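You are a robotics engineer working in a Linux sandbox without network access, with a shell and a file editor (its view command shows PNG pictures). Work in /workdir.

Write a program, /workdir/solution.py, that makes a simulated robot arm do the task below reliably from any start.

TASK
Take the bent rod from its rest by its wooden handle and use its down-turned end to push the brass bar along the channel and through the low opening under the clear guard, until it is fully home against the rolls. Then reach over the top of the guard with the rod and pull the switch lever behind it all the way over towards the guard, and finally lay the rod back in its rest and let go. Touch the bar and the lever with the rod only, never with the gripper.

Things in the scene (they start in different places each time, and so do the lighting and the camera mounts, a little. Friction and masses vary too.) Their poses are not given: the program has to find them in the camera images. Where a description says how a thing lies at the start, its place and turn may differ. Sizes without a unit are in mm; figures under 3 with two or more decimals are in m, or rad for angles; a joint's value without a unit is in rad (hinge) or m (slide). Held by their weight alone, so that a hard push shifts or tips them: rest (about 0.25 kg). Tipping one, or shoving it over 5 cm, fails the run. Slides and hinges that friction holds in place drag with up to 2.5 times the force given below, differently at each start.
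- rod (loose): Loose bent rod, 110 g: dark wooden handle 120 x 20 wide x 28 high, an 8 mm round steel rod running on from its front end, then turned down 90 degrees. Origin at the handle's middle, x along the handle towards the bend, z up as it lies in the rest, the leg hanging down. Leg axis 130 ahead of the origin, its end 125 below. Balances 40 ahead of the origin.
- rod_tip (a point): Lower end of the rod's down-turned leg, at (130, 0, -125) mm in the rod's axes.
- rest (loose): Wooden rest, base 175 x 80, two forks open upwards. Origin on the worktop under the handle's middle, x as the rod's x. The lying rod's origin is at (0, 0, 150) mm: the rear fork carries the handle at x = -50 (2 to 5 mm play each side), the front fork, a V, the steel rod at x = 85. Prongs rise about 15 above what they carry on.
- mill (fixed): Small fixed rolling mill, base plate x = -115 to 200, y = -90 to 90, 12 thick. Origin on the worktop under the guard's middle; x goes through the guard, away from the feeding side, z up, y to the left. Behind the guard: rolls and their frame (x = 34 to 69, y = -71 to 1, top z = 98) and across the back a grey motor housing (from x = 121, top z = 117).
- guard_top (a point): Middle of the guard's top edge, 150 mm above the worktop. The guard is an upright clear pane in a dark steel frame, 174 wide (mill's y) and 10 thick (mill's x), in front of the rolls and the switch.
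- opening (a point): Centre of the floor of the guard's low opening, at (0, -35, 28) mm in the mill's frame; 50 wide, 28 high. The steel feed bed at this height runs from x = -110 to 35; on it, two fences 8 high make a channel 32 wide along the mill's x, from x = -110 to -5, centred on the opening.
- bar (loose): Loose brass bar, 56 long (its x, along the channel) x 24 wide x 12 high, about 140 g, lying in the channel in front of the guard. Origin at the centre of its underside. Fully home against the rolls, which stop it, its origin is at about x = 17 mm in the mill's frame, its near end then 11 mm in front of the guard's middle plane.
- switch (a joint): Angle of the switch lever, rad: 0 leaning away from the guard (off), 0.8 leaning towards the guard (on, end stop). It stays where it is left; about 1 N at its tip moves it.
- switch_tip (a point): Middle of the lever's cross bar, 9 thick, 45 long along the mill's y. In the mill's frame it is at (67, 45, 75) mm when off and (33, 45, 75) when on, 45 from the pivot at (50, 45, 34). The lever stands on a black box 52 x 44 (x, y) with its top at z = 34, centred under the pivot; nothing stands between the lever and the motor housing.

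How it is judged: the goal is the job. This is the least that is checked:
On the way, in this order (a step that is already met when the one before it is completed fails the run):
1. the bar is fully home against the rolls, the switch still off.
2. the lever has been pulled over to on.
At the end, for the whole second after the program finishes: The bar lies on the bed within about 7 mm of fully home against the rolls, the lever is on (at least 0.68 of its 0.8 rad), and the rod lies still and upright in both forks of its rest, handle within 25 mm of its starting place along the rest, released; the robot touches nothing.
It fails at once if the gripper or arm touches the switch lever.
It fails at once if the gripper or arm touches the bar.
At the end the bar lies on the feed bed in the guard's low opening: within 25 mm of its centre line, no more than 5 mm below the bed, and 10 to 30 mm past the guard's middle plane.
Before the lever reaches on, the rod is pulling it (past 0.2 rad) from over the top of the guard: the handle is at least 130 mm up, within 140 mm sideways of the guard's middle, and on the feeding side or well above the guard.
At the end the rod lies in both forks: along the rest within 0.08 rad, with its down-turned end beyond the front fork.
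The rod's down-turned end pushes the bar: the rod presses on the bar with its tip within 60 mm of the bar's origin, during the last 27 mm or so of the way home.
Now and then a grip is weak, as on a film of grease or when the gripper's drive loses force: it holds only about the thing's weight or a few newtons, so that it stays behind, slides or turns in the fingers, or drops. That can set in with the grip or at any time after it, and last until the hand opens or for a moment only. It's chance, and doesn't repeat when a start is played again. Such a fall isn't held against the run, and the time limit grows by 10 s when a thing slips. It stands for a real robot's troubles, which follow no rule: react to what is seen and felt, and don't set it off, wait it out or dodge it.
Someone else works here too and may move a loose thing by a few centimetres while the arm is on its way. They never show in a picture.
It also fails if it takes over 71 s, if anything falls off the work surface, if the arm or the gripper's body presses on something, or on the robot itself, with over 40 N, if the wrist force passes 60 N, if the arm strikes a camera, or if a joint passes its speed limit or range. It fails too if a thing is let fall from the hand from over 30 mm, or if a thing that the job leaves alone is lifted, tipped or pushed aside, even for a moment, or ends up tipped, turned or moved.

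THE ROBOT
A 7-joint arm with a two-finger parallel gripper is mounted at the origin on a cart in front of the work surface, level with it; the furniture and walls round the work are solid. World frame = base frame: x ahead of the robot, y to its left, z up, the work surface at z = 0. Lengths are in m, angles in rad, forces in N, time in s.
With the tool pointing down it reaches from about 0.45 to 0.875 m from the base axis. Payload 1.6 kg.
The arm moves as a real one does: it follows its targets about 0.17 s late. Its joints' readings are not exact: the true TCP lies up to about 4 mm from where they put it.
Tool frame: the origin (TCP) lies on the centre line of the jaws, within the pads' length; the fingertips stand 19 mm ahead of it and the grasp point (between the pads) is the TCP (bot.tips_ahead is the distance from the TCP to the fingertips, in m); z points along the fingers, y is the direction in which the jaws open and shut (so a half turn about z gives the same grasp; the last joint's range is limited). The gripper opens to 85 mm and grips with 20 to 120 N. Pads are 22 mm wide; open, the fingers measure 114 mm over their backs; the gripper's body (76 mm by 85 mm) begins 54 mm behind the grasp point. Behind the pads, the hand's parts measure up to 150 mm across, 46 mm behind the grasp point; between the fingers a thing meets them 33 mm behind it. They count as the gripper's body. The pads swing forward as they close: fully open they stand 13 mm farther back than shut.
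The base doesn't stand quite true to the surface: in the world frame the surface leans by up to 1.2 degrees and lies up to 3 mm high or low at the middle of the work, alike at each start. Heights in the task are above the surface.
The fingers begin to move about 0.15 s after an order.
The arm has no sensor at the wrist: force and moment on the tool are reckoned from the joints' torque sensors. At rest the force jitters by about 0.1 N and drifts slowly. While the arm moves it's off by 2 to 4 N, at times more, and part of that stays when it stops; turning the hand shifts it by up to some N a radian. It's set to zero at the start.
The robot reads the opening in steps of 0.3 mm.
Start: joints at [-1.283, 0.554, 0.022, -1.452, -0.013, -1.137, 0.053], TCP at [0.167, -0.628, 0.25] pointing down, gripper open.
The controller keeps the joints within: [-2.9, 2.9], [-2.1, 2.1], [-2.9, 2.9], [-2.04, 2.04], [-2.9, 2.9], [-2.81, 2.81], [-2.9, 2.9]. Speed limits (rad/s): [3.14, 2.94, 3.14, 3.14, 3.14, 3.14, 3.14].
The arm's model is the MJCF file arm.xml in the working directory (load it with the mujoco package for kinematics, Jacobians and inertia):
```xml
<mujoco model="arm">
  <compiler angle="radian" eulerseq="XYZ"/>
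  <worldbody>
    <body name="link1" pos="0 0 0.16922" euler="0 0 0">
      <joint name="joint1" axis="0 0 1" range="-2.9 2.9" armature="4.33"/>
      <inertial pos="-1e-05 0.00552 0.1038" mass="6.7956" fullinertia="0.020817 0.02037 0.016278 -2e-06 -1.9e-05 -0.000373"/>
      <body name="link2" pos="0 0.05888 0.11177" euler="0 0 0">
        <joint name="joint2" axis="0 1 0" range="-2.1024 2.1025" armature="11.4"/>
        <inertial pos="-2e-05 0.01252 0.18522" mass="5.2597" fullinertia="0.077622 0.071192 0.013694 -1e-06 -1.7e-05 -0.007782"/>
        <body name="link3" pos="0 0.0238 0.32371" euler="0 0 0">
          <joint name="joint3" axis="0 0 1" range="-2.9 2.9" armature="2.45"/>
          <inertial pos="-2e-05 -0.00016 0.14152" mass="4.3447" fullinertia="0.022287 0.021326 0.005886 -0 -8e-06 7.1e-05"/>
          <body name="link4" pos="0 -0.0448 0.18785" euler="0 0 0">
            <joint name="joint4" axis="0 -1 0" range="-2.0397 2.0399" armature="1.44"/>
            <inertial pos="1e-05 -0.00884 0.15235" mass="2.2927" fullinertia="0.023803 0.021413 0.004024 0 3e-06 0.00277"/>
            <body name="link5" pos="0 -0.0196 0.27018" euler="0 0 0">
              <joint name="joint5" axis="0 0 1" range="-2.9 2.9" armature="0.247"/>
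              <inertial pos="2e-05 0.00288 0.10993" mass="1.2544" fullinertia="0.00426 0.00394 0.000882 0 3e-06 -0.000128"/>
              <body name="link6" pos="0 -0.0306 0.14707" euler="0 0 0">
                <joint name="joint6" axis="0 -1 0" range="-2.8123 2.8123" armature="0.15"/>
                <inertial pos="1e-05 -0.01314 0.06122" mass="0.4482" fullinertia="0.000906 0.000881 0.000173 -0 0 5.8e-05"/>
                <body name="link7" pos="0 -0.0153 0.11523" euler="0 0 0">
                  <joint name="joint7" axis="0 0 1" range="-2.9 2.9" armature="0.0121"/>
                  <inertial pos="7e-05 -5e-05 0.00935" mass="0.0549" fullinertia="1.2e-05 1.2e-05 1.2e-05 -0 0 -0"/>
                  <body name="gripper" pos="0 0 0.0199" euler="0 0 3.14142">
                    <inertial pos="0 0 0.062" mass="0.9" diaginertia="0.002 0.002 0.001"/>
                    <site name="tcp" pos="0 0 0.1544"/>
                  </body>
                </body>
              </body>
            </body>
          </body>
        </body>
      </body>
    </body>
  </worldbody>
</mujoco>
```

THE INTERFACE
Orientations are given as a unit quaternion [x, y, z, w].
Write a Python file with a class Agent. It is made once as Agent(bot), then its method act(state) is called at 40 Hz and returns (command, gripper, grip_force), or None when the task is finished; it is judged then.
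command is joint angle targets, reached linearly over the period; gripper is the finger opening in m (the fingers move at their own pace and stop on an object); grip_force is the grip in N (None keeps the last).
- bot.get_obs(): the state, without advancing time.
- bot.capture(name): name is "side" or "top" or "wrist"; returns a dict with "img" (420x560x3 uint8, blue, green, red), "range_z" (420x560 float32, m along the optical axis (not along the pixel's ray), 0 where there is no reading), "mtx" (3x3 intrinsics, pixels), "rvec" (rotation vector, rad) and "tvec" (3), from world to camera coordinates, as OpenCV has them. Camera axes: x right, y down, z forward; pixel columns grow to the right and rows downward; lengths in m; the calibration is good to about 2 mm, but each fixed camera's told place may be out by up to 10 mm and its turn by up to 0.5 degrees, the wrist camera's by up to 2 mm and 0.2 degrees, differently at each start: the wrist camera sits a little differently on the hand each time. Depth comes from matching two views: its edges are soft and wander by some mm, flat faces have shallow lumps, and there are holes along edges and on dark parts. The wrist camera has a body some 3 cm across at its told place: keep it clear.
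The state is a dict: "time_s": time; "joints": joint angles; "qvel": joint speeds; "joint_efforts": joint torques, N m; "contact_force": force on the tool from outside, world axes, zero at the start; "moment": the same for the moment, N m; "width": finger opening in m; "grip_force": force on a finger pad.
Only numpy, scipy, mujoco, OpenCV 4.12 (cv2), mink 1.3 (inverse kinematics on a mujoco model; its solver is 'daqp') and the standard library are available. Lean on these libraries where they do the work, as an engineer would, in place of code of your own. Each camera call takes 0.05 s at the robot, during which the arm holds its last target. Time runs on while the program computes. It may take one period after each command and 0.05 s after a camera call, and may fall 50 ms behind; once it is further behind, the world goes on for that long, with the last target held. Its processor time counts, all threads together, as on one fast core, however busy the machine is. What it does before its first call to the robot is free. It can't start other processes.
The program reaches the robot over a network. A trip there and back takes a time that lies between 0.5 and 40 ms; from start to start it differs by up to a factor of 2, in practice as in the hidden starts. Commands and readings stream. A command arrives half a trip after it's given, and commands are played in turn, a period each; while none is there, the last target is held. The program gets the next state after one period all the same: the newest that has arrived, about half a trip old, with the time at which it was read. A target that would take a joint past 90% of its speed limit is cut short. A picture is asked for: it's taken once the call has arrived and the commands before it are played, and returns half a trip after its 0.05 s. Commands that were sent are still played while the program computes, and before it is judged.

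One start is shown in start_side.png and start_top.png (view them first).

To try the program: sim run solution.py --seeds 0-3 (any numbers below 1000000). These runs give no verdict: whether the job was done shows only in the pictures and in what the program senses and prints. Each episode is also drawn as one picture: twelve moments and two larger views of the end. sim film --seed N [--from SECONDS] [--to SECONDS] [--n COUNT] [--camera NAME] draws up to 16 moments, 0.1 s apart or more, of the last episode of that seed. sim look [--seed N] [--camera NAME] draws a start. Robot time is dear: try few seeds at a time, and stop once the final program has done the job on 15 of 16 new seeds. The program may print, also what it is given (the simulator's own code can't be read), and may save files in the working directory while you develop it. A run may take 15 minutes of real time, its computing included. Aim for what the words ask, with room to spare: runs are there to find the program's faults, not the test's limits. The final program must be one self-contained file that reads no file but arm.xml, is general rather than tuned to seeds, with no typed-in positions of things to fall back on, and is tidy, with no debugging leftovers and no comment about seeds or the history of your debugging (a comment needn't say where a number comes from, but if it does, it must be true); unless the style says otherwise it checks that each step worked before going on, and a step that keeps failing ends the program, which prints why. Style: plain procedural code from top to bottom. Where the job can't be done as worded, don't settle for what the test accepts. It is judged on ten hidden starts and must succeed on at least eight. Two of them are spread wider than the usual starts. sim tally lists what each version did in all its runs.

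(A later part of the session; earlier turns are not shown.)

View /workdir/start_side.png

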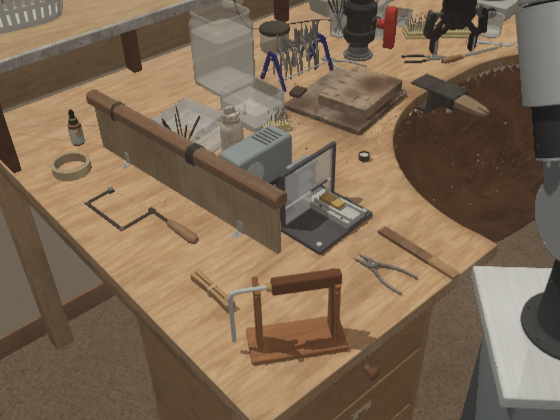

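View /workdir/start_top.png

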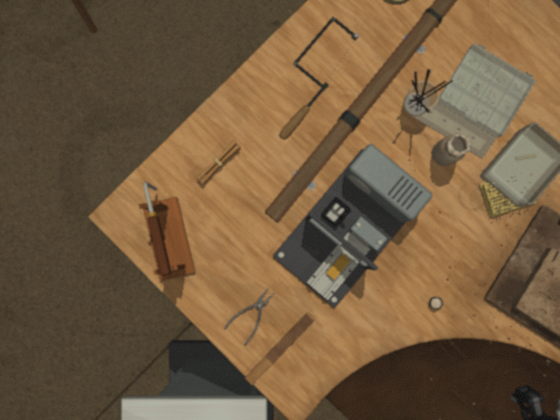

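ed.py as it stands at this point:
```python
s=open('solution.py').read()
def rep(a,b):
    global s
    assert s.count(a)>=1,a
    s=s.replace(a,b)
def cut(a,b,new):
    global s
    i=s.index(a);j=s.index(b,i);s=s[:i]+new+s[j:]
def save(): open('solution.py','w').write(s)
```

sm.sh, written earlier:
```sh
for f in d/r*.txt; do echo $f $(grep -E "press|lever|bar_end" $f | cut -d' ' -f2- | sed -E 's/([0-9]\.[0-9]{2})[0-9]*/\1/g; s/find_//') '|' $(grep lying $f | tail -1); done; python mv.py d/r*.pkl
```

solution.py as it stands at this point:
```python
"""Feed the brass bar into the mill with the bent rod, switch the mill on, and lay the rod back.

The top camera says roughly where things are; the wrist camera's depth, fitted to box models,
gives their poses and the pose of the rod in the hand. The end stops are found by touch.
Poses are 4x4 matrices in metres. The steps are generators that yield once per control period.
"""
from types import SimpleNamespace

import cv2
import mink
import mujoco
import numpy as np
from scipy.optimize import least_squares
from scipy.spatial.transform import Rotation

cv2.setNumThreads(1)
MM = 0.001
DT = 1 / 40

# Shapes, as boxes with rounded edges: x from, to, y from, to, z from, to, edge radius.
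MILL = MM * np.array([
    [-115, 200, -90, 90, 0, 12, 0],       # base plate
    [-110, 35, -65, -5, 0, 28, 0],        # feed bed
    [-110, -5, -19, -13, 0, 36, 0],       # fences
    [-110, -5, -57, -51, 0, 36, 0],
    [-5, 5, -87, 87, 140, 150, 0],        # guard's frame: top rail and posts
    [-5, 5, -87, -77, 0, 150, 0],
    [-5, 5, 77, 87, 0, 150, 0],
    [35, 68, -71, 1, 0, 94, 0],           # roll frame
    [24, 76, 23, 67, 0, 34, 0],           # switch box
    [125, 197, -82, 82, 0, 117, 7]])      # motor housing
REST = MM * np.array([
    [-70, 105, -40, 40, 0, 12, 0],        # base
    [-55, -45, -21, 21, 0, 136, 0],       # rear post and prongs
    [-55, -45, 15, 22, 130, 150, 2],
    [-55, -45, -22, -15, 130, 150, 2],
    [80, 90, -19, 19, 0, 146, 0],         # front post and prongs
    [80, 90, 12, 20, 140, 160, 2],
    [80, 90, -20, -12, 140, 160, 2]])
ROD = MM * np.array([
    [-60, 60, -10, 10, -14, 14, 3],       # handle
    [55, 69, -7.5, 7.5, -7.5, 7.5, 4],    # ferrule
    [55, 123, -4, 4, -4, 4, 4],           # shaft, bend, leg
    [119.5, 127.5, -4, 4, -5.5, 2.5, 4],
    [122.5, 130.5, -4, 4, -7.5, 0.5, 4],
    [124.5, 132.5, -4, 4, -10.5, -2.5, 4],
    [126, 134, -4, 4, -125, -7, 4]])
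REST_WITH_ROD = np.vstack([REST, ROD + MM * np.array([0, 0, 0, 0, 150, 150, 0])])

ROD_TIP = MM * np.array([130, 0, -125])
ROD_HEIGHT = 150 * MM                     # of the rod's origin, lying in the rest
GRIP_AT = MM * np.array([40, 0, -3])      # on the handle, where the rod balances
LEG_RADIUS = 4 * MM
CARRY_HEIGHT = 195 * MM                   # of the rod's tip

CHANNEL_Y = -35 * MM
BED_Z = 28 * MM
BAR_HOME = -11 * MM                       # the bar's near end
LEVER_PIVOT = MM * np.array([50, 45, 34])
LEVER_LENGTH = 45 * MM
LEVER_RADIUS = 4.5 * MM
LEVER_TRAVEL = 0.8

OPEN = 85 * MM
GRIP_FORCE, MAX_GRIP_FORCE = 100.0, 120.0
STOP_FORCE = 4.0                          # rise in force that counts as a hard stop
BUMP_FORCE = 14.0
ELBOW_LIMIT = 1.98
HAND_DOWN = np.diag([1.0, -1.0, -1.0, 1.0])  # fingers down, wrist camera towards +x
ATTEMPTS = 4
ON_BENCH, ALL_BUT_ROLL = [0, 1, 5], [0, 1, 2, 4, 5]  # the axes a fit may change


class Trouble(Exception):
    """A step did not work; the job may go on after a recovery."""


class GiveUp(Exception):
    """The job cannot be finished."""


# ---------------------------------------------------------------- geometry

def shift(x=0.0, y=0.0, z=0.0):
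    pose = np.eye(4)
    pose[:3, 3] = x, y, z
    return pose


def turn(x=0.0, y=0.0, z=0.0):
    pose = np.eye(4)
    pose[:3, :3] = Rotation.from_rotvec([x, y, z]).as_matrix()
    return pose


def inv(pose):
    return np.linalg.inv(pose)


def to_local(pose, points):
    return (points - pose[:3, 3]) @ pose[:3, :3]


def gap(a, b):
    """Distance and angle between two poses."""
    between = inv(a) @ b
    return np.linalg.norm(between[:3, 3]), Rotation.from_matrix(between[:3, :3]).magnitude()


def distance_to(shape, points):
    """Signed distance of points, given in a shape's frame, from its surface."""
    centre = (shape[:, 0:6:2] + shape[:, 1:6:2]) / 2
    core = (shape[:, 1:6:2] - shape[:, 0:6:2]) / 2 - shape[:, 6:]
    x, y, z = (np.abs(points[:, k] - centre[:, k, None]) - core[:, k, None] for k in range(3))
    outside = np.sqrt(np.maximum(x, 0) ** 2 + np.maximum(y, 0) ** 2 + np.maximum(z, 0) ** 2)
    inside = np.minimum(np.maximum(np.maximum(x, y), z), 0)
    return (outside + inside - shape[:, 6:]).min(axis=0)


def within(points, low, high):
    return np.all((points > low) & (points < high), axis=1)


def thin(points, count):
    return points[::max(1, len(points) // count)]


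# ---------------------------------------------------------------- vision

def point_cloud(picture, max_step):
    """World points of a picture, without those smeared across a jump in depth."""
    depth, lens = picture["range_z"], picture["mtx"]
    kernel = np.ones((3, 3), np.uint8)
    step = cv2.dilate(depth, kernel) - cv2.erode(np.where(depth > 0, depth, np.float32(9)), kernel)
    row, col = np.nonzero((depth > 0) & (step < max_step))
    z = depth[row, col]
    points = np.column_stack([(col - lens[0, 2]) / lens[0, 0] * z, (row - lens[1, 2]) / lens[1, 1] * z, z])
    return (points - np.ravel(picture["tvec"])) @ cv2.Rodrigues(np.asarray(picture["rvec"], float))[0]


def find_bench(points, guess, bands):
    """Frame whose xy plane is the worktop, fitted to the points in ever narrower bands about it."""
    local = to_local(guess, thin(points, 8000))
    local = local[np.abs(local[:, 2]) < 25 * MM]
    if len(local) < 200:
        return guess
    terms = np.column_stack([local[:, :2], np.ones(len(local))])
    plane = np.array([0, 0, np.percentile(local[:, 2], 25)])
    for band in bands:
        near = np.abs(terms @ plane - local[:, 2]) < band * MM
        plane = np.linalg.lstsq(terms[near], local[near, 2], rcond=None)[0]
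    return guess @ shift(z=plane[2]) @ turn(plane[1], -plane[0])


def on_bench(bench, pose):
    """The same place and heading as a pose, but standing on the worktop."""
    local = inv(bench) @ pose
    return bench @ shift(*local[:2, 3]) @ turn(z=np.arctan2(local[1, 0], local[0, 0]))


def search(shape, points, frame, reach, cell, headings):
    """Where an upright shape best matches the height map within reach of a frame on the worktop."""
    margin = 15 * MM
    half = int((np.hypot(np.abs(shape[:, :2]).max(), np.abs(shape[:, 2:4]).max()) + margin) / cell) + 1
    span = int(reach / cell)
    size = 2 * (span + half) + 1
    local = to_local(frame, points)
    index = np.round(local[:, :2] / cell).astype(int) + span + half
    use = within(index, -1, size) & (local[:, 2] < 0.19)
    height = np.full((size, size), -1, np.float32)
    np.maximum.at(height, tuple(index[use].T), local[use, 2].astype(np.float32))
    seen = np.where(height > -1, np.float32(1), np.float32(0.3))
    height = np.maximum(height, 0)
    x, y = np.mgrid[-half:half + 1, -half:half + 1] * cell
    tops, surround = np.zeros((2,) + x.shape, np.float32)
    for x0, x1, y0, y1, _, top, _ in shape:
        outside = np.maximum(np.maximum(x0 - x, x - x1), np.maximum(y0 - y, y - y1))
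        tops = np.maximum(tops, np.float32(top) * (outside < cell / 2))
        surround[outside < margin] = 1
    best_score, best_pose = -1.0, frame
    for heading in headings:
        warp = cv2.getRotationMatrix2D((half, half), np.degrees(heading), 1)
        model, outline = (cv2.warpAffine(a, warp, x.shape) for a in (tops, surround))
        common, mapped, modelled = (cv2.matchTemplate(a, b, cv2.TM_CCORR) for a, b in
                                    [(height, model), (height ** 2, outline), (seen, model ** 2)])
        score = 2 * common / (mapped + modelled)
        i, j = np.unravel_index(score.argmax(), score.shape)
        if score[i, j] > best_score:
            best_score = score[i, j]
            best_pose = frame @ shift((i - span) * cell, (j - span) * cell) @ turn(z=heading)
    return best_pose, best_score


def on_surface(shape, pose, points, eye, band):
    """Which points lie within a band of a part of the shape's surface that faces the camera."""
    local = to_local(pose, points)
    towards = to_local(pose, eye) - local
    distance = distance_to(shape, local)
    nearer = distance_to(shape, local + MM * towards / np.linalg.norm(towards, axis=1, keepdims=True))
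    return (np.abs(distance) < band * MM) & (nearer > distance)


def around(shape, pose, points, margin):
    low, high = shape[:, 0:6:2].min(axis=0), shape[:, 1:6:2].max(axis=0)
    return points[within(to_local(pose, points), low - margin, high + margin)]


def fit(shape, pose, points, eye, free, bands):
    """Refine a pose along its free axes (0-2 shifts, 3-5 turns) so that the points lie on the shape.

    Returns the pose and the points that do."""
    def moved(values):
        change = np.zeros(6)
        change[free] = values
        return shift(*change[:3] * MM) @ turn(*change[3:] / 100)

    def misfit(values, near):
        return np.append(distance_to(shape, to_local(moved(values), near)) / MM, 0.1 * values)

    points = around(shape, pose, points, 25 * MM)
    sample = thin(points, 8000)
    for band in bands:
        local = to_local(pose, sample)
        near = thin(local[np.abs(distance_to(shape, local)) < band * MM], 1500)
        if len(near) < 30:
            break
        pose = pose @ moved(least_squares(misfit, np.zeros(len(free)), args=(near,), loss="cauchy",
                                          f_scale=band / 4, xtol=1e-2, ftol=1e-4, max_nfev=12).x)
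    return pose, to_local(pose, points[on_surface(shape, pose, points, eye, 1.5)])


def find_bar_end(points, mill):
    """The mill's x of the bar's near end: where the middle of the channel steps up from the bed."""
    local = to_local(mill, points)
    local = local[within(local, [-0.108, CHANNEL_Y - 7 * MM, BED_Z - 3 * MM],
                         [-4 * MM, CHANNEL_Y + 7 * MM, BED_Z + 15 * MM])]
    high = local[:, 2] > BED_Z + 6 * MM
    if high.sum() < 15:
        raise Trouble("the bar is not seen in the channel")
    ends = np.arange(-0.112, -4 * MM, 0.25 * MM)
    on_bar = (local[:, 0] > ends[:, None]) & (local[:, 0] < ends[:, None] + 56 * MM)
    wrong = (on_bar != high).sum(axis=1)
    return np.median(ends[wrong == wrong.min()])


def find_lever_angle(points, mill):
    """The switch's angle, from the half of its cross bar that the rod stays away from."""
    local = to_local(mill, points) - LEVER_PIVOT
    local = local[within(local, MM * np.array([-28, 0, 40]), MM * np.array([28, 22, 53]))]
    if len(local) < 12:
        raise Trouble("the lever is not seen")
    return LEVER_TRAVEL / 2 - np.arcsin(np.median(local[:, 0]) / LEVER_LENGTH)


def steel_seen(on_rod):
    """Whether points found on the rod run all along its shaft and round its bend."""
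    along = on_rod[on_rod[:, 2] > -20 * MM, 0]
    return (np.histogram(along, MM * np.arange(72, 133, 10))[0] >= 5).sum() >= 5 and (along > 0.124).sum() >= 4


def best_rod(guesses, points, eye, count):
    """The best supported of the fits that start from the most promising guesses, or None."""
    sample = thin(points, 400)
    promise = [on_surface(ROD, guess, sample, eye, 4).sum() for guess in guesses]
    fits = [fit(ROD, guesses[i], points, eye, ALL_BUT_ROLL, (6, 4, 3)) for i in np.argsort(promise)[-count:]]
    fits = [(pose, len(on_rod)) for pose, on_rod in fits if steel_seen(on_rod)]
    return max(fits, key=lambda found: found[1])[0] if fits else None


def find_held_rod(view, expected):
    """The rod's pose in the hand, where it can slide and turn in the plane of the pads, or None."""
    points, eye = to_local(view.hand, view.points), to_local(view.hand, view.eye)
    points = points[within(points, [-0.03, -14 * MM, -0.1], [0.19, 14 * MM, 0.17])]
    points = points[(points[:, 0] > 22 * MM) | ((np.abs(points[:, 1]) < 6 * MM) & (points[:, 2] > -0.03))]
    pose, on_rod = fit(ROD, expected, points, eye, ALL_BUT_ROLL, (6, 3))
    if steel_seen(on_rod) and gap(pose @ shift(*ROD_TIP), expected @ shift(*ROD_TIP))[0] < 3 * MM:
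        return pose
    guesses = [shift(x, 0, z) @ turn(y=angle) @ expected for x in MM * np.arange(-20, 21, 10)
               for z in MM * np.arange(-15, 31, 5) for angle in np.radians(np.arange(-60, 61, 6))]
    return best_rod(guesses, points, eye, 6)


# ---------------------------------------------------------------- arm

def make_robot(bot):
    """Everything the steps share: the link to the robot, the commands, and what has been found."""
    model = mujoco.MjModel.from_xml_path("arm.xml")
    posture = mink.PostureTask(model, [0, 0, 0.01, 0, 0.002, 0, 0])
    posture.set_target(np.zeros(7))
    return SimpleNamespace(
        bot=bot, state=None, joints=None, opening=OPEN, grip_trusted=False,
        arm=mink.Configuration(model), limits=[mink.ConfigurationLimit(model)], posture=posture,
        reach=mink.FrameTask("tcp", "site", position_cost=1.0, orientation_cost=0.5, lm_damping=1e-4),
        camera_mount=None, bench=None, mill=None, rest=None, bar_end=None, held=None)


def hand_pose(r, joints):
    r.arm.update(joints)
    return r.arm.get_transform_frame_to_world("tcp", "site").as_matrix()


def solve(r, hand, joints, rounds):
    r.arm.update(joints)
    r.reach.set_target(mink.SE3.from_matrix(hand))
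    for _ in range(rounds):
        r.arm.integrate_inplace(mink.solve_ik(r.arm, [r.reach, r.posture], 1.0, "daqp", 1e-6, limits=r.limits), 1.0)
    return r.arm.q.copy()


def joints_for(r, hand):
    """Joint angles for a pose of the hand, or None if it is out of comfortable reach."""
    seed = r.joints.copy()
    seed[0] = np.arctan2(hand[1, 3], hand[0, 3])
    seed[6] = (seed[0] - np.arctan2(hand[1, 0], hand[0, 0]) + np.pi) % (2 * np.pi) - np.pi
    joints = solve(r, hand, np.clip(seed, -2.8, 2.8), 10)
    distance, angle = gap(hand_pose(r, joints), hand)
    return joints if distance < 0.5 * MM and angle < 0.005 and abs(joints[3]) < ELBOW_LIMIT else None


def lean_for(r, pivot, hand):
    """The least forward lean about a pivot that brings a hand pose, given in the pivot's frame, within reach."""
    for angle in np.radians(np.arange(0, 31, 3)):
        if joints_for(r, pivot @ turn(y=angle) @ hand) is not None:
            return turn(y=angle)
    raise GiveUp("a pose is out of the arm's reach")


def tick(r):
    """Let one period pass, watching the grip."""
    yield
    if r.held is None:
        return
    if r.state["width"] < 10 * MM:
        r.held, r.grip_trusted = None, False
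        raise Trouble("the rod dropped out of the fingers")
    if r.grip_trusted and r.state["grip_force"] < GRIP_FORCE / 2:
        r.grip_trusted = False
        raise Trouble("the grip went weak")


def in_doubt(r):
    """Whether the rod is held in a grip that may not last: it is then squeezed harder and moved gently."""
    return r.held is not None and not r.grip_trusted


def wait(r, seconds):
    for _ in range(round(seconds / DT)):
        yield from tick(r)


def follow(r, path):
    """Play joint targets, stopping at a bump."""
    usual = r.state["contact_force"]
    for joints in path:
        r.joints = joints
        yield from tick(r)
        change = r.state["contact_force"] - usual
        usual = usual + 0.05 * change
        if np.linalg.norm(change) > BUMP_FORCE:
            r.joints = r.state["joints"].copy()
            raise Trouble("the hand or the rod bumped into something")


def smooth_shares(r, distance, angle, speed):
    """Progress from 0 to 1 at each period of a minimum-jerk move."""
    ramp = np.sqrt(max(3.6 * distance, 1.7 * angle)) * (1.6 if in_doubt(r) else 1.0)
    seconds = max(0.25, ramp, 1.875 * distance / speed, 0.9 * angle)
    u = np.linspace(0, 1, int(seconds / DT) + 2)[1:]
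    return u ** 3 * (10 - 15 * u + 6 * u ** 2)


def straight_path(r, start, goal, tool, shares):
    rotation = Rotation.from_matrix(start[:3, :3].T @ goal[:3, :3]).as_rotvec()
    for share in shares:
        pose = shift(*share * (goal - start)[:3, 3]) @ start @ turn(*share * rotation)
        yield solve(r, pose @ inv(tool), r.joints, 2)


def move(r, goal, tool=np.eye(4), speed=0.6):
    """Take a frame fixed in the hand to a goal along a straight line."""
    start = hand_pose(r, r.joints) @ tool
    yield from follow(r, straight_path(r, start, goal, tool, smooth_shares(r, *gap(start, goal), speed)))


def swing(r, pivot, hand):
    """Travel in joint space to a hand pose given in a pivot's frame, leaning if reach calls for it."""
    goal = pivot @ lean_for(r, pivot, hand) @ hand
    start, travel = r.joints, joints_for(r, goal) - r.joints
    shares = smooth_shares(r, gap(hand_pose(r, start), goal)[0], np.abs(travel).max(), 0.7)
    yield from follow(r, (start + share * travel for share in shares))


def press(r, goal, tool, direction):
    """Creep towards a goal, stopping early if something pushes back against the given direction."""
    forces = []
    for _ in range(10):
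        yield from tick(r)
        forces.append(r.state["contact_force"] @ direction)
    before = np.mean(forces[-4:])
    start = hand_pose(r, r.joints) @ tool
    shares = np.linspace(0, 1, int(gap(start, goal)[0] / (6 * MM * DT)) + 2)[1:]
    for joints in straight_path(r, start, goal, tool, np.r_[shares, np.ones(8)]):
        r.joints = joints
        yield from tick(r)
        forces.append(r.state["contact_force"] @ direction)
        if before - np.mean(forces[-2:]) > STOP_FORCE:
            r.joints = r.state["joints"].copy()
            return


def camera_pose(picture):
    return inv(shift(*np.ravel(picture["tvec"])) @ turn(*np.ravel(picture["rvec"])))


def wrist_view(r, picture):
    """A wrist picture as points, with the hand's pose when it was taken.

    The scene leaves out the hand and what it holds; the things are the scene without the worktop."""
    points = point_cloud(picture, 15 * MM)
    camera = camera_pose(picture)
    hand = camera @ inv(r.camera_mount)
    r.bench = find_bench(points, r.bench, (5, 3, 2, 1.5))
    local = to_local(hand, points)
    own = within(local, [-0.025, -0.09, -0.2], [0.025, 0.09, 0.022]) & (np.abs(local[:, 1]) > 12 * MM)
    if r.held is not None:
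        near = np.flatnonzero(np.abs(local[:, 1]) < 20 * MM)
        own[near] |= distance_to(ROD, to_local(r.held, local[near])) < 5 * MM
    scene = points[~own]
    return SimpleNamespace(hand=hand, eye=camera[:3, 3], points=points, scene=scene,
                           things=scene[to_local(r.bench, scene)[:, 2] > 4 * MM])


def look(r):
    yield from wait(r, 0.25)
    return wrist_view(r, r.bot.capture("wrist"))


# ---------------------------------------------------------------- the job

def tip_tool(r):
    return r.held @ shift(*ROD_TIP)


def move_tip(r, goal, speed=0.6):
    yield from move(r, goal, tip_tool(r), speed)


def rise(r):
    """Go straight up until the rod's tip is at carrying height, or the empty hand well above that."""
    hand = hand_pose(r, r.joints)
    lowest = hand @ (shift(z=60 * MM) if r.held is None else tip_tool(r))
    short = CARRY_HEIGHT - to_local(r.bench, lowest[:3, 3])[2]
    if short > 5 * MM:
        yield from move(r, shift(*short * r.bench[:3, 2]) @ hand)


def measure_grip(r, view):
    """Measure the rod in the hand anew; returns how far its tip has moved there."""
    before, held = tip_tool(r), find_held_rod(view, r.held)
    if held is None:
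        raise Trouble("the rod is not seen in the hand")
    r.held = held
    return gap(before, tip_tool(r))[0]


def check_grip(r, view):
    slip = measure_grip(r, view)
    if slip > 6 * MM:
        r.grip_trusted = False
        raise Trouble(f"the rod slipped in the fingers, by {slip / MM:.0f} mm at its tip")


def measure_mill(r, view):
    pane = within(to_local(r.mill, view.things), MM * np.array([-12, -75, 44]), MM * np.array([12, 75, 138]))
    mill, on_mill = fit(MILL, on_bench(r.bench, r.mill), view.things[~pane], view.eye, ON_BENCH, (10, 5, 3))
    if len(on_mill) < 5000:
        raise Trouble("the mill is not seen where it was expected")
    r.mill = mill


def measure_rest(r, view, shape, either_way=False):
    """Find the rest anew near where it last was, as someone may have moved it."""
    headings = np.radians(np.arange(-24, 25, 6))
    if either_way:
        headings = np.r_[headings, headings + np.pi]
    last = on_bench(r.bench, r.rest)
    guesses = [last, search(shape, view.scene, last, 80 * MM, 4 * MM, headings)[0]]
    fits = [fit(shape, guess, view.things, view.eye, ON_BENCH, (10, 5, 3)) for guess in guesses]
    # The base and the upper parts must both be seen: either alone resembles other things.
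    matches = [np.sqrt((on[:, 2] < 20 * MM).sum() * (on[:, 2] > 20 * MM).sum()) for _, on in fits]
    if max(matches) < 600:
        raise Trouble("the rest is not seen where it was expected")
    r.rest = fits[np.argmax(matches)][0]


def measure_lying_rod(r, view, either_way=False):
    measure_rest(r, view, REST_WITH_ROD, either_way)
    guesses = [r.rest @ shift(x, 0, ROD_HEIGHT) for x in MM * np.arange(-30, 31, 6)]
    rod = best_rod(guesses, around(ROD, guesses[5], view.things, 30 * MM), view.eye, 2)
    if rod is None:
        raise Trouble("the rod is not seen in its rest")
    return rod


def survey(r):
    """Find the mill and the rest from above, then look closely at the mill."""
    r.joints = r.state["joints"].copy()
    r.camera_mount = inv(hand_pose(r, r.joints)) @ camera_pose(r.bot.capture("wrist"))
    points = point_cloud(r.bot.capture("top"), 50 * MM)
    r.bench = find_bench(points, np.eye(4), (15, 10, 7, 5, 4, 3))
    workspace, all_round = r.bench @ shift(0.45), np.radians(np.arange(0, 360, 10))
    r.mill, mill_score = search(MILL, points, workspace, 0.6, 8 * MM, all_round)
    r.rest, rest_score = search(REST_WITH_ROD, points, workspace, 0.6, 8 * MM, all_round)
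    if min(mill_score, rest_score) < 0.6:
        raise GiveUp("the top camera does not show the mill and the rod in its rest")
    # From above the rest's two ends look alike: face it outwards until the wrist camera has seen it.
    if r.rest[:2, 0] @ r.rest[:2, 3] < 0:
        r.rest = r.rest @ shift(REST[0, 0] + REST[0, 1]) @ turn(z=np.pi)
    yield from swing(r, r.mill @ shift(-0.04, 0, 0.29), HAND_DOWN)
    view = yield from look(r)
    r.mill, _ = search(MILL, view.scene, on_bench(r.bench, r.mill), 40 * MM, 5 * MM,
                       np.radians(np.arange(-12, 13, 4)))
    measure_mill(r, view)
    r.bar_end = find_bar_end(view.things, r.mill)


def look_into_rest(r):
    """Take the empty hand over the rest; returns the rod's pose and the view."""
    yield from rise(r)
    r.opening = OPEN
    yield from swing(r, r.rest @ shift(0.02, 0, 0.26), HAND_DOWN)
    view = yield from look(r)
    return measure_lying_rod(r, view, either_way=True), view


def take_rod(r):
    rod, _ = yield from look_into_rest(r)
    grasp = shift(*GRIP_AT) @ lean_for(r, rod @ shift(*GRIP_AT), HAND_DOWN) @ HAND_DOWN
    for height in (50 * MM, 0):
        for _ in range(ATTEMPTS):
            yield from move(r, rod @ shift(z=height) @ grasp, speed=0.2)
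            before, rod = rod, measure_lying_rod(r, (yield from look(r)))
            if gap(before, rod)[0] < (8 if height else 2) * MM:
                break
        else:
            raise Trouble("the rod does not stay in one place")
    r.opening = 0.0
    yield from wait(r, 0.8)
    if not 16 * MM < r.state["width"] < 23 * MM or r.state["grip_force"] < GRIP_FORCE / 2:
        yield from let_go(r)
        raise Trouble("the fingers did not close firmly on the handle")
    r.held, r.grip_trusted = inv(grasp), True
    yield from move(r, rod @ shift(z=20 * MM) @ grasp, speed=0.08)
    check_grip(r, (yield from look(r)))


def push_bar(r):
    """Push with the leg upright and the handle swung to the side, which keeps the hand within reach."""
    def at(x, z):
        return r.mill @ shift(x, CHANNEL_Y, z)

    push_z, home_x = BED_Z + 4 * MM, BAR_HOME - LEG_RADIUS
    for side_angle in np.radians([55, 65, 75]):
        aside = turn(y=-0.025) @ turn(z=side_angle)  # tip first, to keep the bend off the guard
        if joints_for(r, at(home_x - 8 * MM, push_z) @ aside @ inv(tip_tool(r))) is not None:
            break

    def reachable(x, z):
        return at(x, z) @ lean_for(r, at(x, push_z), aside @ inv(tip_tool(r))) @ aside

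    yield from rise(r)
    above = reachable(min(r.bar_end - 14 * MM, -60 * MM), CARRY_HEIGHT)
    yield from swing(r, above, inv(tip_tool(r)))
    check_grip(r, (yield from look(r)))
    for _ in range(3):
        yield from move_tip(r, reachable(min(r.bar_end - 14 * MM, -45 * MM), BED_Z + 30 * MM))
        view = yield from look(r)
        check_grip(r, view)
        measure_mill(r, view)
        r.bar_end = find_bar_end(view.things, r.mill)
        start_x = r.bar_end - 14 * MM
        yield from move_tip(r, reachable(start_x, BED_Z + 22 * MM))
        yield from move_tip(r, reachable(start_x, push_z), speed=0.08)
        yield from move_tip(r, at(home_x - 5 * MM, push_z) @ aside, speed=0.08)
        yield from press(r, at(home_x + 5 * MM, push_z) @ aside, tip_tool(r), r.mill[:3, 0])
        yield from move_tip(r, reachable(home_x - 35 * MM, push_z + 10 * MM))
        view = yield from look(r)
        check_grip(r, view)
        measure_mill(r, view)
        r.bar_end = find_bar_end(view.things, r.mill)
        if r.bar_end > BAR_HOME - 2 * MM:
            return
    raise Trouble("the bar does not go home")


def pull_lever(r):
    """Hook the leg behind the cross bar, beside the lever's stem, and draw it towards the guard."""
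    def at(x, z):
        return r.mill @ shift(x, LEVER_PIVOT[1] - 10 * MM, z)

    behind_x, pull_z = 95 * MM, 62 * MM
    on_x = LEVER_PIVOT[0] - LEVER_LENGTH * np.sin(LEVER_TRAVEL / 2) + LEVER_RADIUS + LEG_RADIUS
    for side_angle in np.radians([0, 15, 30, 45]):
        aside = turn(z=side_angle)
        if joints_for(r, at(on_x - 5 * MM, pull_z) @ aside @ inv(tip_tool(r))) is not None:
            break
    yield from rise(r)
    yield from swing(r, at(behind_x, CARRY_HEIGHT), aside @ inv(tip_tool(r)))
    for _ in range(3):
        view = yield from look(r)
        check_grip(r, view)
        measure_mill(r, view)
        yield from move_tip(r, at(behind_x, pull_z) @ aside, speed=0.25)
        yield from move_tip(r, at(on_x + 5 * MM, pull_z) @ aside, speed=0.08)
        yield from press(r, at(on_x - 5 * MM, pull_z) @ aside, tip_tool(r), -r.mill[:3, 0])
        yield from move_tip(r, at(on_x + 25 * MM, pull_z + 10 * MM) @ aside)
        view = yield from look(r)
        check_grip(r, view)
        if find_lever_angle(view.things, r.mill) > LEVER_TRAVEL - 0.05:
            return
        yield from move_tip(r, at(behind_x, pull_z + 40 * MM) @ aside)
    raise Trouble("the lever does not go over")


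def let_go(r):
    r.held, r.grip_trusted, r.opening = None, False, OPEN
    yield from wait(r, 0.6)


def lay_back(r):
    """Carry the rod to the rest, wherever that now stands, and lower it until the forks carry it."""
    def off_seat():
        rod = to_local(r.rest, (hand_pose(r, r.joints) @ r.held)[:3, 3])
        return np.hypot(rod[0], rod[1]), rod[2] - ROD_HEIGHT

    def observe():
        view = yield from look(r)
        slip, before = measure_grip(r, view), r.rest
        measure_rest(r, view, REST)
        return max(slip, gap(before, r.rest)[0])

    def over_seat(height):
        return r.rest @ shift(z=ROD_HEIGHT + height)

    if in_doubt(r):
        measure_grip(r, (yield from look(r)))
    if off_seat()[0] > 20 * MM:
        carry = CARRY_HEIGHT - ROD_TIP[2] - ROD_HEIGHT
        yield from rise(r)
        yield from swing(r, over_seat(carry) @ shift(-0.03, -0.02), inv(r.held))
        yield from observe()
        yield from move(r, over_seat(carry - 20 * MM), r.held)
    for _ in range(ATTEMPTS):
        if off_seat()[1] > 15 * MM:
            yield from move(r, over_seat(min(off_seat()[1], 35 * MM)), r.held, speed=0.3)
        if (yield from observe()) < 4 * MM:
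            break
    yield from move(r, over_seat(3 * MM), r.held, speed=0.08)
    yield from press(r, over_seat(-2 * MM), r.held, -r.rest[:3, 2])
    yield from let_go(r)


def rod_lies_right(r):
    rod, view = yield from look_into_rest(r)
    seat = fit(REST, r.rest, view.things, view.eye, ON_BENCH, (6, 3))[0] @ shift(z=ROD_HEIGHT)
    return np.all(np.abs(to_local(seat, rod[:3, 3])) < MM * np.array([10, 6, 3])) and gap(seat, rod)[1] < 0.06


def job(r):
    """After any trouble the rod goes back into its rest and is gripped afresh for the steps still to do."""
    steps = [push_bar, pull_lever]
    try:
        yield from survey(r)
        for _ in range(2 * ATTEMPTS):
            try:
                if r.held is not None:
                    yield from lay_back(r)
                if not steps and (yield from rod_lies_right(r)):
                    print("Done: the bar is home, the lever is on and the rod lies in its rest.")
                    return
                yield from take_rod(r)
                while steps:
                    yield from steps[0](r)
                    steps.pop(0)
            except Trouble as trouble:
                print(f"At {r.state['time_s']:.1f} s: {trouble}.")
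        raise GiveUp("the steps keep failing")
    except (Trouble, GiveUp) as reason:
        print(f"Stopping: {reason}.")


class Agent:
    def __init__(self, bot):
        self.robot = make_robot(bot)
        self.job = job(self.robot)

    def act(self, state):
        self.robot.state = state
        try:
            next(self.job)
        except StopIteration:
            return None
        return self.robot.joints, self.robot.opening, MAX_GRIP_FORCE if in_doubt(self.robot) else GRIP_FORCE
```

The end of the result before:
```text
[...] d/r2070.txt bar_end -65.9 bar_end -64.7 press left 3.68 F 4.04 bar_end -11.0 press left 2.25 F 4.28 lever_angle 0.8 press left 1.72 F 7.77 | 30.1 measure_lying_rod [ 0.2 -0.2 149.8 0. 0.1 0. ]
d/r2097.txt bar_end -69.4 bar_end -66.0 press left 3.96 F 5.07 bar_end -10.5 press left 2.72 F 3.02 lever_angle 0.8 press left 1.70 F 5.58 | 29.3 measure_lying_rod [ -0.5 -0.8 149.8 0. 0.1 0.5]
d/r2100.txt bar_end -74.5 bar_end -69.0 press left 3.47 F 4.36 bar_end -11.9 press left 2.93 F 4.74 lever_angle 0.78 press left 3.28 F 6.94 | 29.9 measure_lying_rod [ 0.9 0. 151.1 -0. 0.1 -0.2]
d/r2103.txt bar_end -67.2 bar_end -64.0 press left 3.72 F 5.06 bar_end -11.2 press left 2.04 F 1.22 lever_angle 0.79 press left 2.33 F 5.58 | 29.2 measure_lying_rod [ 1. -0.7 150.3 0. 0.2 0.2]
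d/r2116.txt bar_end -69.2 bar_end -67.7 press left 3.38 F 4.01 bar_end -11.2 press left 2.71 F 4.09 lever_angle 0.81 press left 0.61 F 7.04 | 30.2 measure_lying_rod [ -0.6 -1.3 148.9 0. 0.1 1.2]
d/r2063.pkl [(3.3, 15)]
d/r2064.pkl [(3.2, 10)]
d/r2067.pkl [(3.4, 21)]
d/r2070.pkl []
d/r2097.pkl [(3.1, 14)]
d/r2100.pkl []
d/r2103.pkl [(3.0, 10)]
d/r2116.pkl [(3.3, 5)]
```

```bash
cd /workdir; python - <<'E'
from ed import *
rep("OPEN = 85 * MM\n","OPEN, NARROW = 85 * MM, 60 * MM           # jaw openings: for looking, and down at the rest\n")
rep("    for height in (50 * MM, 0):","    r.opening = NARROW\n    for height in (50 * MM, 0):")
rep("None, False, OPEN","None, False, NARROW")
rep("    r.opening = 0.0\n    yield from wait(r, 0.8)","    r.opening = 0.0\n    yield from wait(r, 0.7)")
save()
E
cat > dry.py <<'E'
import solution as S, sys, pickle, glob
from solution import *
rng=np.random.default_rng(int(sys.argv[1]))
HANDB=np.array([[x,y,z] for x in(-.011,.011) for y in(-.024,.024) for z in (.019,0)]+[[x,y,-.046] for x in(-.02,.02) for y in(-.075,0,.075)]+[[.1,-.02,-.11],[.06,-.02,-.11]])
RODP=np.array([[x,y,-.014] for x in np.linspace(-.06,.06,13) for y in (-.01,.01)]+[[x,0,0] for x in np.linspace(.06,.12,13)]+[[.13,0,z] for z in np.linspace(-.012,-.121,20)])
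GUARD=MM*np.array([[-5,5,-87,87,56,150,0],[35,68,-71,1,0,98,0],[121,197,-82,82,0,117,0]])
def w(T,P): return P@T[:3,:3].T+T[:3,3]
for it in range(14):
    mill=shift(.487+rng.uniform(-.07,.07),-.365+rng.uniform(-.07,.07))@turn(z=np.radians(-42+rng.uniform(-20,20)))
    rest=shift(.51+rng.uniform(-.11,.11),rng.uniform(-.11,.13))@turn(z=np.radians(rng.uniform(-45,45)))
    r=make_robot(None);q=np.array([-1.283,0.554,0.022,-1.452,-0.013,-1.137,0.053]);bar=[rng.uniform(-.105,-.06)]
    def survey(r):
        r.joints=q.copy();r.bench=np.eye(4);r.mill=mill;r.rest=rest;r.bar_end=bar[0];yield from swing(r,mill@shift(-.04,0,.29),HAND_DOWN)
    def look(r):
        yield from wait(r,.35);return SimpleNamespace(things=None,eye=None)
    n=[0]
    def fb(*a): n[0]+=1;return bar[0] if n[0]==1 else -.011
    S.survey=survey;S.look=look;S.measure_mill=S.measure_rest=lambda *a,**k:None;S.measure_grip=lambda *a:0;S.find_bar_end=fb;S.find_lever_angle=lambda *a:.8
    S.measure_lying_rod=lambda *a,**k:rest@shift(z=.15);S.fit=lambda sh,p,*a:(p,None);msg=[];S.print=msg.append
    err=[0];sv=solve
    def solve2(r,h,j,k):
        o=sv(r,h,j,k)
        if k==2: err[0]=max(err[0],gap(hand_pose(r,o),h)[0])
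        return o
    S.solve=solve2
    g=job(r);Q=[];ch=cr=9;low=9
    while True:
        r.state=dict(joints=q if r.joints is None else r.joints,contact_force=np.zeros(3),width=.019,grip_force=97,time_s=len(Q)/40)
        try: next(g)
        except StopIteration: break
        Q.append(r.joints);H=hand_pose(r,r.joints)
        ch=min(ch,distance_to(GUARD,to_local(mill,w(H,HANDB))).min())
        if r.held is not None:
            P=w(H@r.held,RODP);cr=min(cr,distance_to(GUARD,to_local(mill,P)).min()-.004)
            if len(Q)>1 and abs(Q[-1][0]-Q[-2][0])>.006: low=min(low,P[:,2].min()-.004)
    Q=np.array(Q)
    print(f'mill r {np.hypot(*mill[:2,3]):.2f} rest r {np.hypot(*rest[:2,3]):.2f} bar {bar[0]:.3f} t {len(Q)/40:.0f} ikerr {err[0]*1e3:.1f} hand {ch*1e3:.0f} rod {cr*1e3:.1f} low {low*1e3:.0f} v {np.abs(np.diff(Q,axis=0)).max()*40:.1f} q4 {Q[:,3].min():.2f}',msg[-1][:40])
E
for i in 1 2 3; do OPENBLAS_NUM_THREADS=1 python dry.py $i > o$i & done; wait; cat o1 o2 o3 | sort
python - <<'E'
import pickle
from solution import *
caps,log=pickle.load(open('old/r1495.pkl','rb'));r=make_robot(None)
n,c,t,k=caps[3];r.bench,r.held,r.camera_mount=k['bench'],None,k['mount'];v=wrist_view(r,c);rest=caps[5][3]['rest']
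L=to_local(rest,v.things);p=L[(L[:,2]>.12)&(L[:,2]<.2)&(L[:,1]<-.035)&(L[:,1]>-.14)];print(np.percentile(p[:,2],[50,99]),p[np.argsort(np.hypot(p[:,0]-.04,p[:,1]))[20]])
E
```

```text
mill r 0.53 rest r 0.43 bar -0.077 t 30 ikerr 0.0 hand 14 rod 1.7 low 183 v 1.7 q4 -2.02 Done: the bar is home, the lever is on a
mill r 0.54 rest r 0.42 bar -0.096 t 31 ikerr 0.0 hand 13 rod 1.7 low 181 v 1.7 q4 -2.00 Done: the bar is home, the lever is on a
mill r 0.54 rest r 0.60 bar -0.061 t 30 ikerr 0.0 hand 15 rod 1.7 low 193 v 1.9 q4 -1.98 Done: the bar is home, the lever is on a
mill r 0.55 rest r 0.49 bar -0.079 t 30 ikerr 0.0 hand 15 rod 1.7 low 186 v 1.8 q4 -2.04 Done: the bar is home, the lever is on a
mill r 0.56 rest r 0.41 bar -0.070 t 30 ikerr 0.0 hand 13 rod 1.7 low 179 v 1.4 q4 -1.97 Done: the bar is home, the lever is on a
mill r 0.57 rest r 0.49 bar -0.075 t 31 ikerr 0.0 hand 15 rod 1.7 low 194 v 2.1 q4 -1.98 Done: the bar is home, the lever is on a
mill r 0.57 rest r 0.53 bar -0.062 t 30 ikerr 0.0 hand 15 rod 1.7 low 194 v 1.6 q4 -1.97 Done: the bar is home, the lever is on a
mill r 0.57 rest r 0.59 bar -0.061 t 30 ikerr 0.0 hand 15 rod 1.7 low 193 v 1.9 q4 -1.97 Done: the bar is home, the lever is on a
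mill r 0.57 rest r 0.61 bar -0.068 t 30 ikerr 0.0 hand 15 rod 1.7 low 193 v 1.8 q4 -2.00 Done: the bar is home, the lever is on a
mill r 0.58 rest r 0.46 bar -0.077 t 30 ikerr 0.0 hand 14 rod 1.7 low 192 v 1.8 q4 -1.96 Done: the bar is home, the lever is on a
mill r 0.58 rest r 0.48 bar -0.074 t 30 ikerr 0.0 hand 15 rod 1.7 low 192 v 1.7 q4 -1.94 Done: the bar is home, the lever is on a
mill r 0.58 rest r 0.53 bar -0.075 t 30 ikerr 0.0 hand 15 rod 1.7 low 194 v 1.6 q4 -1.95 Done: the bar is home, the lever is on a
mill r 0.58 rest r 0.58 bar -0.101 t 30 ikerr 0.0 hand 15 rod 1.7 low 193 v 1.6 q4 -1.94 Done: the bar is home, the lever is on a
mill r 0.58 rest r 0.59 bar -0.077 t 31 ikerr 0.0 hand 15 rod 1.7 low 181 v 1.8 q4 -1.98 Done: the bar is home, the lever is on a
mill r 0.59 rest r 0.49 bar -0.071 t 30 ikerr 0.0 hand 15 rod 1.7 low 192 v 1.7 q4 -1.97 Done: the bar is home, the lever is on a
mill r 0.59 rest r 0.54 bar -0.083 t 30 ikerr 0.0 hand 15 rod 1.7 low 195 v 1.7 q4 -1.96 Done: the bar is home, the lever is on a
mill r 0.59 rest r 0.55 bar -0.089 t 31 ikerr 0.0 hand 15 rod 1.7 low 195 v 2.0 q4 -1.98 Done: the bar is home, the lever is on a
mill r 0.59 rest r 0.55 bar -0.096 t 30 ikerr 0.0 hand 15 rod 1.7 low 194 v 1.6 q4 -1.97 Done: the bar is home, the lever is on a
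mill r 0.59 rest r 0.57 bar -0.070 t 30 ikerr 0.0 hand 15 rod 1.7 low 193 v 1.8 q4 -1.96 Done: the bar is home, the lever is on a
mill r 0.59 rest r 0.61 bar -0.093 t 31 ikerr 0.0 hand 15 rod 1.7 low 195 v 1.8 q4 -1.97 Done: the bar is home, the lever is on a
mill r 0.60 rest r 0.42 bar -0.097 t 31 ikerr 0.0 hand 14 rod 1.7 low 183 v 1.5 q4 -1.98 Done: the bar is home, the lever is on a
mill r 0.60 rest r 0.43 bar -0.067 t 30 ikerr 0.0 hand 14 rod 1.7 low 195 v 1.6 q4 -1.96 Done: the bar is home, the lever is on a
mill r 0.60 rest r 0.45 bar -0.078 t 30 ikerr 0.0 hand 14 rod 1.7 low 193 v 1.6 q4 -1.96 Done: the bar is home, the lever is on a
mill r 0.60 rest r 0.55 bar -0.105 t 31 ikerr 0.0 hand 15 rod 1.7 low 191 v 1.7 q4 -1.97 Done: the bar is home, the lever is on a
mill r 0.60 rest r 0.56 bar -0.093 t 31 ikerr 0.0 hand 15 rod 1.7 low 181 v 1.7 q4 -1.95 Done: the bar is home, the lever is on a
mill r 0.60 rest r 0.58 bar -0.067 t 30 ikerr 0.0 hand 15 rod 1.7 low 195 v 1.8 q4 -1.98 Done: the bar is home, the lever is on a
mill r 0.60 rest r 0.59 bar -0.077 t 30 ikerr 0.0 hand 15 rod 1.7 low 183 v 1.6 q4 -1.96 Done: the bar is home, the lever is on a
mill r 0.60 rest r 0.60 bar -0.076 t 30 ikerr 0.0 hand 15 rod 1.7 low 195 v 1.6 q4 -1.94 Done: the bar is home, the lever is on a
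mill r 0.61 rest r 0.42 bar -0.077 t 30 ikerr 0.0 hand 14 rod 1.7 low 195 v 1.7 q4 -1.98 Done: the bar is home, the lever is on a
mill r 0.61 rest r 0.45 bar -0.062 t 30 ikerr 0.0 hand 14 rod 1.7 low 181 v 1.5 q4 -1.96 Done: the bar is home, the lever is on a
mill r 0.62 rest r 0.45 bar -0.071 t 29 ikerr 0.0 hand 14 rod 1.7 low 181 v 1.5 q4 -1.98 Done: the bar is home, the lever is on a
mill r 0.62 rest r 0.49 bar -0.105 t 30 ikerr 0.0 hand 15 rod 1.7 low 191 v 1.5 q4 -1.96 Done: the bar is home, the lever is on a
mill r 0.62 rest r 0.51 bar -0.076 t 30 ikerr 0.0 hand 15 rod 1.7 low 195 v 2.0 q4 -1.98 Done: the bar is home, the lever is on a
mill r 0.63 rest r 0.45 bar -0.101 t 31 ikerr 0.0 hand 14 rod 1.7 low 195 v 1.9 q4 -1.97 Done: the bar is home, the lever is on a
mill r 0.63 rest r 0.55 bar -0.095 t 30 ikerr 0.0 hand 15 rod 1.7 low 183 v 1.6 q4 -1.95 Done: the bar is home, the lever is on a
mill r 0.64 rest r 0.51 bar -0.098 t 31 ikerr 0.0 hand 15 rod 1.7 low 183 v 1.6 q4 -1.94 Done: the bar is home, the lever is on a
mill r 0.64 rest r 0.56 bar -0.075 t 30 ikerr 0.0 hand 15 rod 1.7 low 181 v 1.6 q4 -1.92 Done: the bar is home, the lever is on a
mill r 0.65 rest r 0.47 bar -0.100 t 31 ikerr 0.0 hand 15 rod 1.7 low 194 v 1.8 q4 -1.95 Done: the bar is home, the lever is on a
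mill r 0.65 rest r 0.52 bar -0.074 t 30 ikerr 0.0 hand 15 rod 1.7 low 193 v 1.7 q4 -1.94 Done: the bar is home, the lever is on a
mill r 0.68 rest r 0.44 bar -0.074 t 30 ikerr 0.0 hand 14 rod 1.7 low 195 v 1.7 q4 -1.95 Done: the bar is home, the lever is on a
mill r 0.68 rest r 0.60 bar -0.070 t 30 ikerr 0.0 hand 15 rod 1.7 low 195 v 1.5 q4 -1.92 Done: the bar is home, the lever is on a
mill r 0.69 rest r 0.51 bar -0.067 t 29 ikerr 0.0 hand 15 rod 1.7 low 183 v 1.6 q4 -1.84 Done: the bar is home, the lever is on a
[0.15988668 0.16347252] [ 0.09085863 -0.09690659  0.14792153]
```

```bash
cd /workdir; python - <<'E'
from ed import *
rep("arm=mink.Configuration(model), limits=[mink.ConfigurationLimit(model)], posture=posture,","arm=mink.Configuration(model), posture=posture,\n        limits=[mink.ConfigurationLimit(model, min_distance_from_limits=0.02)],")
rep("shift(-0.04, 0, 0.29)","shift(-0.05, 0, 0.29)")
save()
E
OPENBLAS_NUM_THREADS=1 python dry.py 1 | sort | head -4;OPENBLAS_NUM_THREADS=1 python dry.py 2 | sort | head -3
mv d/r* old/; rm d/slot*; cat > slip1.py <<'E'

def _slot():
    for i in range(999):
        try: _os.close(_os.open(f'd/slot{i}',_os.O_CREAT|_os.O_EXCL));return i
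        except FileExistsError: pass
_T=[12.0,13.6,19.3,23.6,26.0][_slot()%5]
_B=Agent
class Agent(_B):
    n=0
    def act(s,st):
        o=super().act(st)
        if o is not None and st['time_s']>_T and s.n<2:
            s.n+=1;print('loosen',_T);return o[0],.0205,20.
        return o
E
cat solution.py hook.py slip1.py > dev.py; sim run dev.py --seeds 40-44| grep -v -E "drawn|printed"; bash sm.sh; for f in d/r*.txt; do echo $f; grep held $f | awk '{print}' | cut -c1-70 | uniq -f2 | awk '!/-(39|40)\.. +-?[0-9]\.?[0-9]? +[23]\./'; done
```

```text
mill r 0.53 rest r 0.43 bar -0.077 t 30 ikerr 0.0 hand 14 rod 1.7 low 183 v 1.7 q4 -2.02 Done: the bar is home, the lever is on a
mill r 0.57 rest r 0.49 bar -0.075 t 31 ikerr 0.0 hand 15 rod 1.7 low 194 v 2.1 q4 -1.98 Done: the bar is home, the lever is on a
mill r 0.57 rest r 0.61 bar -0.068 t 30 ikerr 0.0 hand 15 rod 1.7 low 193 v 1.8 q4 -2.00 Done: the bar is home, the lever is on a
mill r 0.58 rest r 0.46 bar -0.077 t 30 ikerr 0.0 hand 14 rod 1.7 low 192 v 1.8 q4 -1.96 Done: the bar is home, the lever is on a
mill r 0.54 rest r 0.60 bar -0.061 t 30 ikerr 0.0 hand 15 rod 1.7 low 193 v 1.9 q4 -1.98 Done: the bar is home, the lever is on a
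mill r 0.56 rest r 0.41 bar -0.070 t 30 ikerr 0.0 hand 13 rod 1.7 low 179 v 1.4 q4 -1.97 Done: the bar is home, the lever is on a
mill r 0.57 rest r 0.53 bar -0.062 t 30 ikerr 0.0 hand 15 rod 1.7 low 194 v 1.6 q4 -1.97 Done: the bar is home, the lever is on a
seed 40: ran (51.53 s, 2.16 s of it while the program computed)
  peaks (forces smoothed over 0.04 s; joint_speed as a share of its limit): {'wrist_N': 9.43, 'joint_speed': 0.45}
    loosen 13.6
    loosen 13.6
    At 13.8 s: the grip went weak.
    Done: the bar is home, the lever is on and the rod lies in its rest.
    rec d/r2304 end 49.875 min grip 0.0
seed 41: ran (33.27 s, 1.58 s of it while the program computed)
  peaks (forces smoothed over 0.04 s; joint_speed as a share of its limit): {'wrist_N': 8.5, 'joint_speed': 0.44}
    loosen 23.6
    loosen 23.6
    At 23.8 s: the grip went weak.
    Done: the bar is home, the lever is on and the rod lies in its rest.
    rec d/r2309 end 31.6583 min grip 5.2414522722088464e-08
seed 42: ran (48.16 s, 2.28 s of it while the program computed)
  peaks (forces smoothed over 0.04 s; joint_speed as a share of its limit): {'wrist_N': 9.83, 'joint_speed': 0.45}
    loosen 19.3
    loosen 19.3
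    At 19.5 s: the grip went weak.
    Done: the bar is home, the lever is on and the rod lies in its rest.
    rec d/r2305 end 46.5083 min grip 0.0
seed 43: ran (50.13 s, 2.32 s of it while the program computed)
  peaks (forces smoothed over 0.04 s; joint_speed as a share of its limit): {'wrist_N': 7.34, 'joint_speed': 0.47}
    loosen 12.0
    loosen 12.0
    At 12.2 s: the grip went weak.
    Done: the bar is home, the lever is on and the rod lies in its rest.
    rec d/r2310 end 48.5 min grip 0.0
seed 44: ran (31.42 s, 1.14 s of it while the program computed)
  peaks (forces smoothed over 0.04 s; joint_speed as a share of its limit): {'wrist_N': 12.42, 'joint_speed': 0.47}
    loosen 26.0
    loosen 26.0
    At 26.2 s: the grip went weak.
    Done: the bar is home, the lever is on and the rod lies in its rest.
    rec d/r2337 end 29.8167 min grip 0.0
5 run
d/r2304.txt bar_end -66.5 bar_end -64.7 press left 1.25 F 7.73 bar_end -11.5 press left 3.56 F 3.47 bar_end -11.2 press left 2.61 F 4.43 lever_angle 0.79 press left 1.34 F 6.34 | 49.9 measure_lying_rod [ 0.1 -0.8 149.5 0. 0.1 0.4]
d/r2305.txt bar_end -72.0 bar_end -70.2 press left 3.96 F 4.62 bar_end -11.7 press left 2.23 F 5.91 press left 4.01 F 2.90 lever_angle 0.79 press left 2.28 F 6.67 | 46.5 measure_lying_rod [ 0.8 0.1 150.3 -0. 0.1 -0.5]
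d/r2309.txt bar_end -62.0 bar_end -63.1 press left 3.58 F 3.04 bar_end -11.5 press left 3.02 F 3.73 lever_angle 0.78 press left 0.59 F 6.19 | 31.7 measure_lying_rod [ -0. -0.6 148.9 0. 0.1 0.7]
d/r2310.txt bar_end -66.4 bar_end -65.2 press left 2.43 F 4.87 bar_end -49.5 press left 3.79 F 4.35 bar_end -12.0 press left 2.72 F 4.09 lever_angle 0.80 press left 2.43 F 7.02 | 48.5 measure_lying_rod [ 0.8 -0.6 150.4 0. 0.1 0.3]
d/r2337.txt bar_end -73.5 bar_end -68.4 press left 4.64 F 4.73 bar_end -11.0 press left 3.91 F 4.72 lever_angle 0.79 press left 3.03 F 6.51 | 29.8 measure_lying_rod [ 0.3 -0.5 151. 0. 0. 0.4]
d/r2304.pkl [(3.1, 18)]
d/r2305.pkl [(3.3, 5)]
d/r2309.pkl [(3.1, 15)]
d/r2310.pkl [(3.3, 5)]
d/r2337.pkl [(3.0, 10)]
d/r2304.txt
7.0 find_held_rod [-40.5   0.   -1.7  -0.   -6.    0.2]
9.4 find_held_rod [-40.2   0.1  -1.9  -0.   -6.1   0.2]
10.5 find_held_rod [-40.4   0.1  -1.8  -0.   -6.    0.2]
14.1 find_held_rod [-39.7   0.2  -8.2  -0.   -6.6   0.2]
18.1 find_held_rod [-39.8   0.2  -8.1  -0.   -6.4   0.2]
20.2 find_held_rod [-39.9   0.1  -8.1  -0.   -6.5   0.2]
27.9 find_held_rod [-40.4   0.3  -1.8  -0.   -6.    0. ]
30.4 find_held_rod [-40.3   0.6  -1.7   0.   -5.9  -0. ]
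31.4 find_held_rod [-40.2   0.6  -1.7   0.   -6.   -0.1]
35.0 find_held_rod [-40.1   0.5  -1.8   0.   -6.   -0.1]
37.5 find_held_rod [-40.2   0.   -1.8  -0.   -6.    0.2]
42.3 find_held_rod [-40.4  -0.   -1.8  -0.   -6.    0.2]
44.4 find_held_rod [-40.3  -0.2  -1.7  -0.   -6.    0.3]
45.9 find_held_rod [-40.3   0.3  -1.7  -0.   -5.9   0. ]
d/r2305.txt
7.1 find_held_rod [-40.5  -1.5   0.6  -0.   -3.    0.6]
9.4 find_held_rod [-40.6  -1.2   0.6  -0.   -3.1   0.4]
10.4 find_held_rod [-40.6  -1.4   0.5  -0.   -3.1   0.6]
15.2 find_held_rod [-40.5  -0.9   0.6  -0.   -3.1   0.3]
17.6 find_held_rod [-40.6  -1.2   0.6  -0.   -3.    0.4]
19.8 find_held_rod [-40.   -1.3  -5.4  -0.   -3.9   0.5]
23.2 find_held_rod [-40.1  -1.1  -5.2  -0.   -3.6   0.4]
25.4 find_held_rod [-40.   -1.   -5.2  -0.   -3.6   0.3]
32.9 find_held_rod [-40.6  -1.5   0.5  -0.   -3.    0.7]
35.0 find_held_rod [-40.6  -0.9   0.4  -0.   -3.1   0.4]
39.3 find_held_rod [-40.7  -1.4   0.5  -0.   -3.1   0.6]
41.3 find_held_rod [-40.5  -1.3   0.5  -0.   -3.1   0.6]
42.8 find_held_rod [-40.5  -1.    0.6  -0.   -3.    0.5]
d/r2309.txt
7.1 find_held_rod [-40.1  -0.7  -1.8   0.   -5.9  -0. ]
9.4 find_held_rod [-40.1  -0.6  -1.9   0.   -6.   -0.1]
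10.4 find_held_rod [-40.1  -0.9  -1.8  -0.   -6.    0.1]
15.0 find_held_rod [-40.   -0.4  -1.7   0.   -5.9  -0.2]
17.6 find_held_rod [-40.1  -0.6  -1.8   0.   -6.   -0.2]
22.4 find_held_rod [-40.2  -0.7  -1.7   0.   -5.9  -0.1]
24.1 find_held_rod [-39.   -1.2  -8.3  -0.   -5.9   0.3]
25.5 find_held_rod [-39.1  -0.6  -8.3   0.   -6.   -0.1]
27.6 find_held_rod [-39.2  -1.2  -8.4  -0.   -6.    0.2]
d/r2310.txt
12.5 find_held_rod [-40.6  -1.7  -2.4  -0.   -0.8   0.4]
16.6 find_held_rod [-40.6  -1.5  -2.4  -0.   -0.6   0.3]
18.6 find_held_rod [-40.7  -2.1  -2.4  -0.   -0.7   0.5]
d/r2337.txt
26.4 find_held_rod [-39.7   0.2   0.9  -0.    0.   -0. ]
26.8 find_held_rod [-39.7  -0.3   0.9  -0.    0.    0.2]
```

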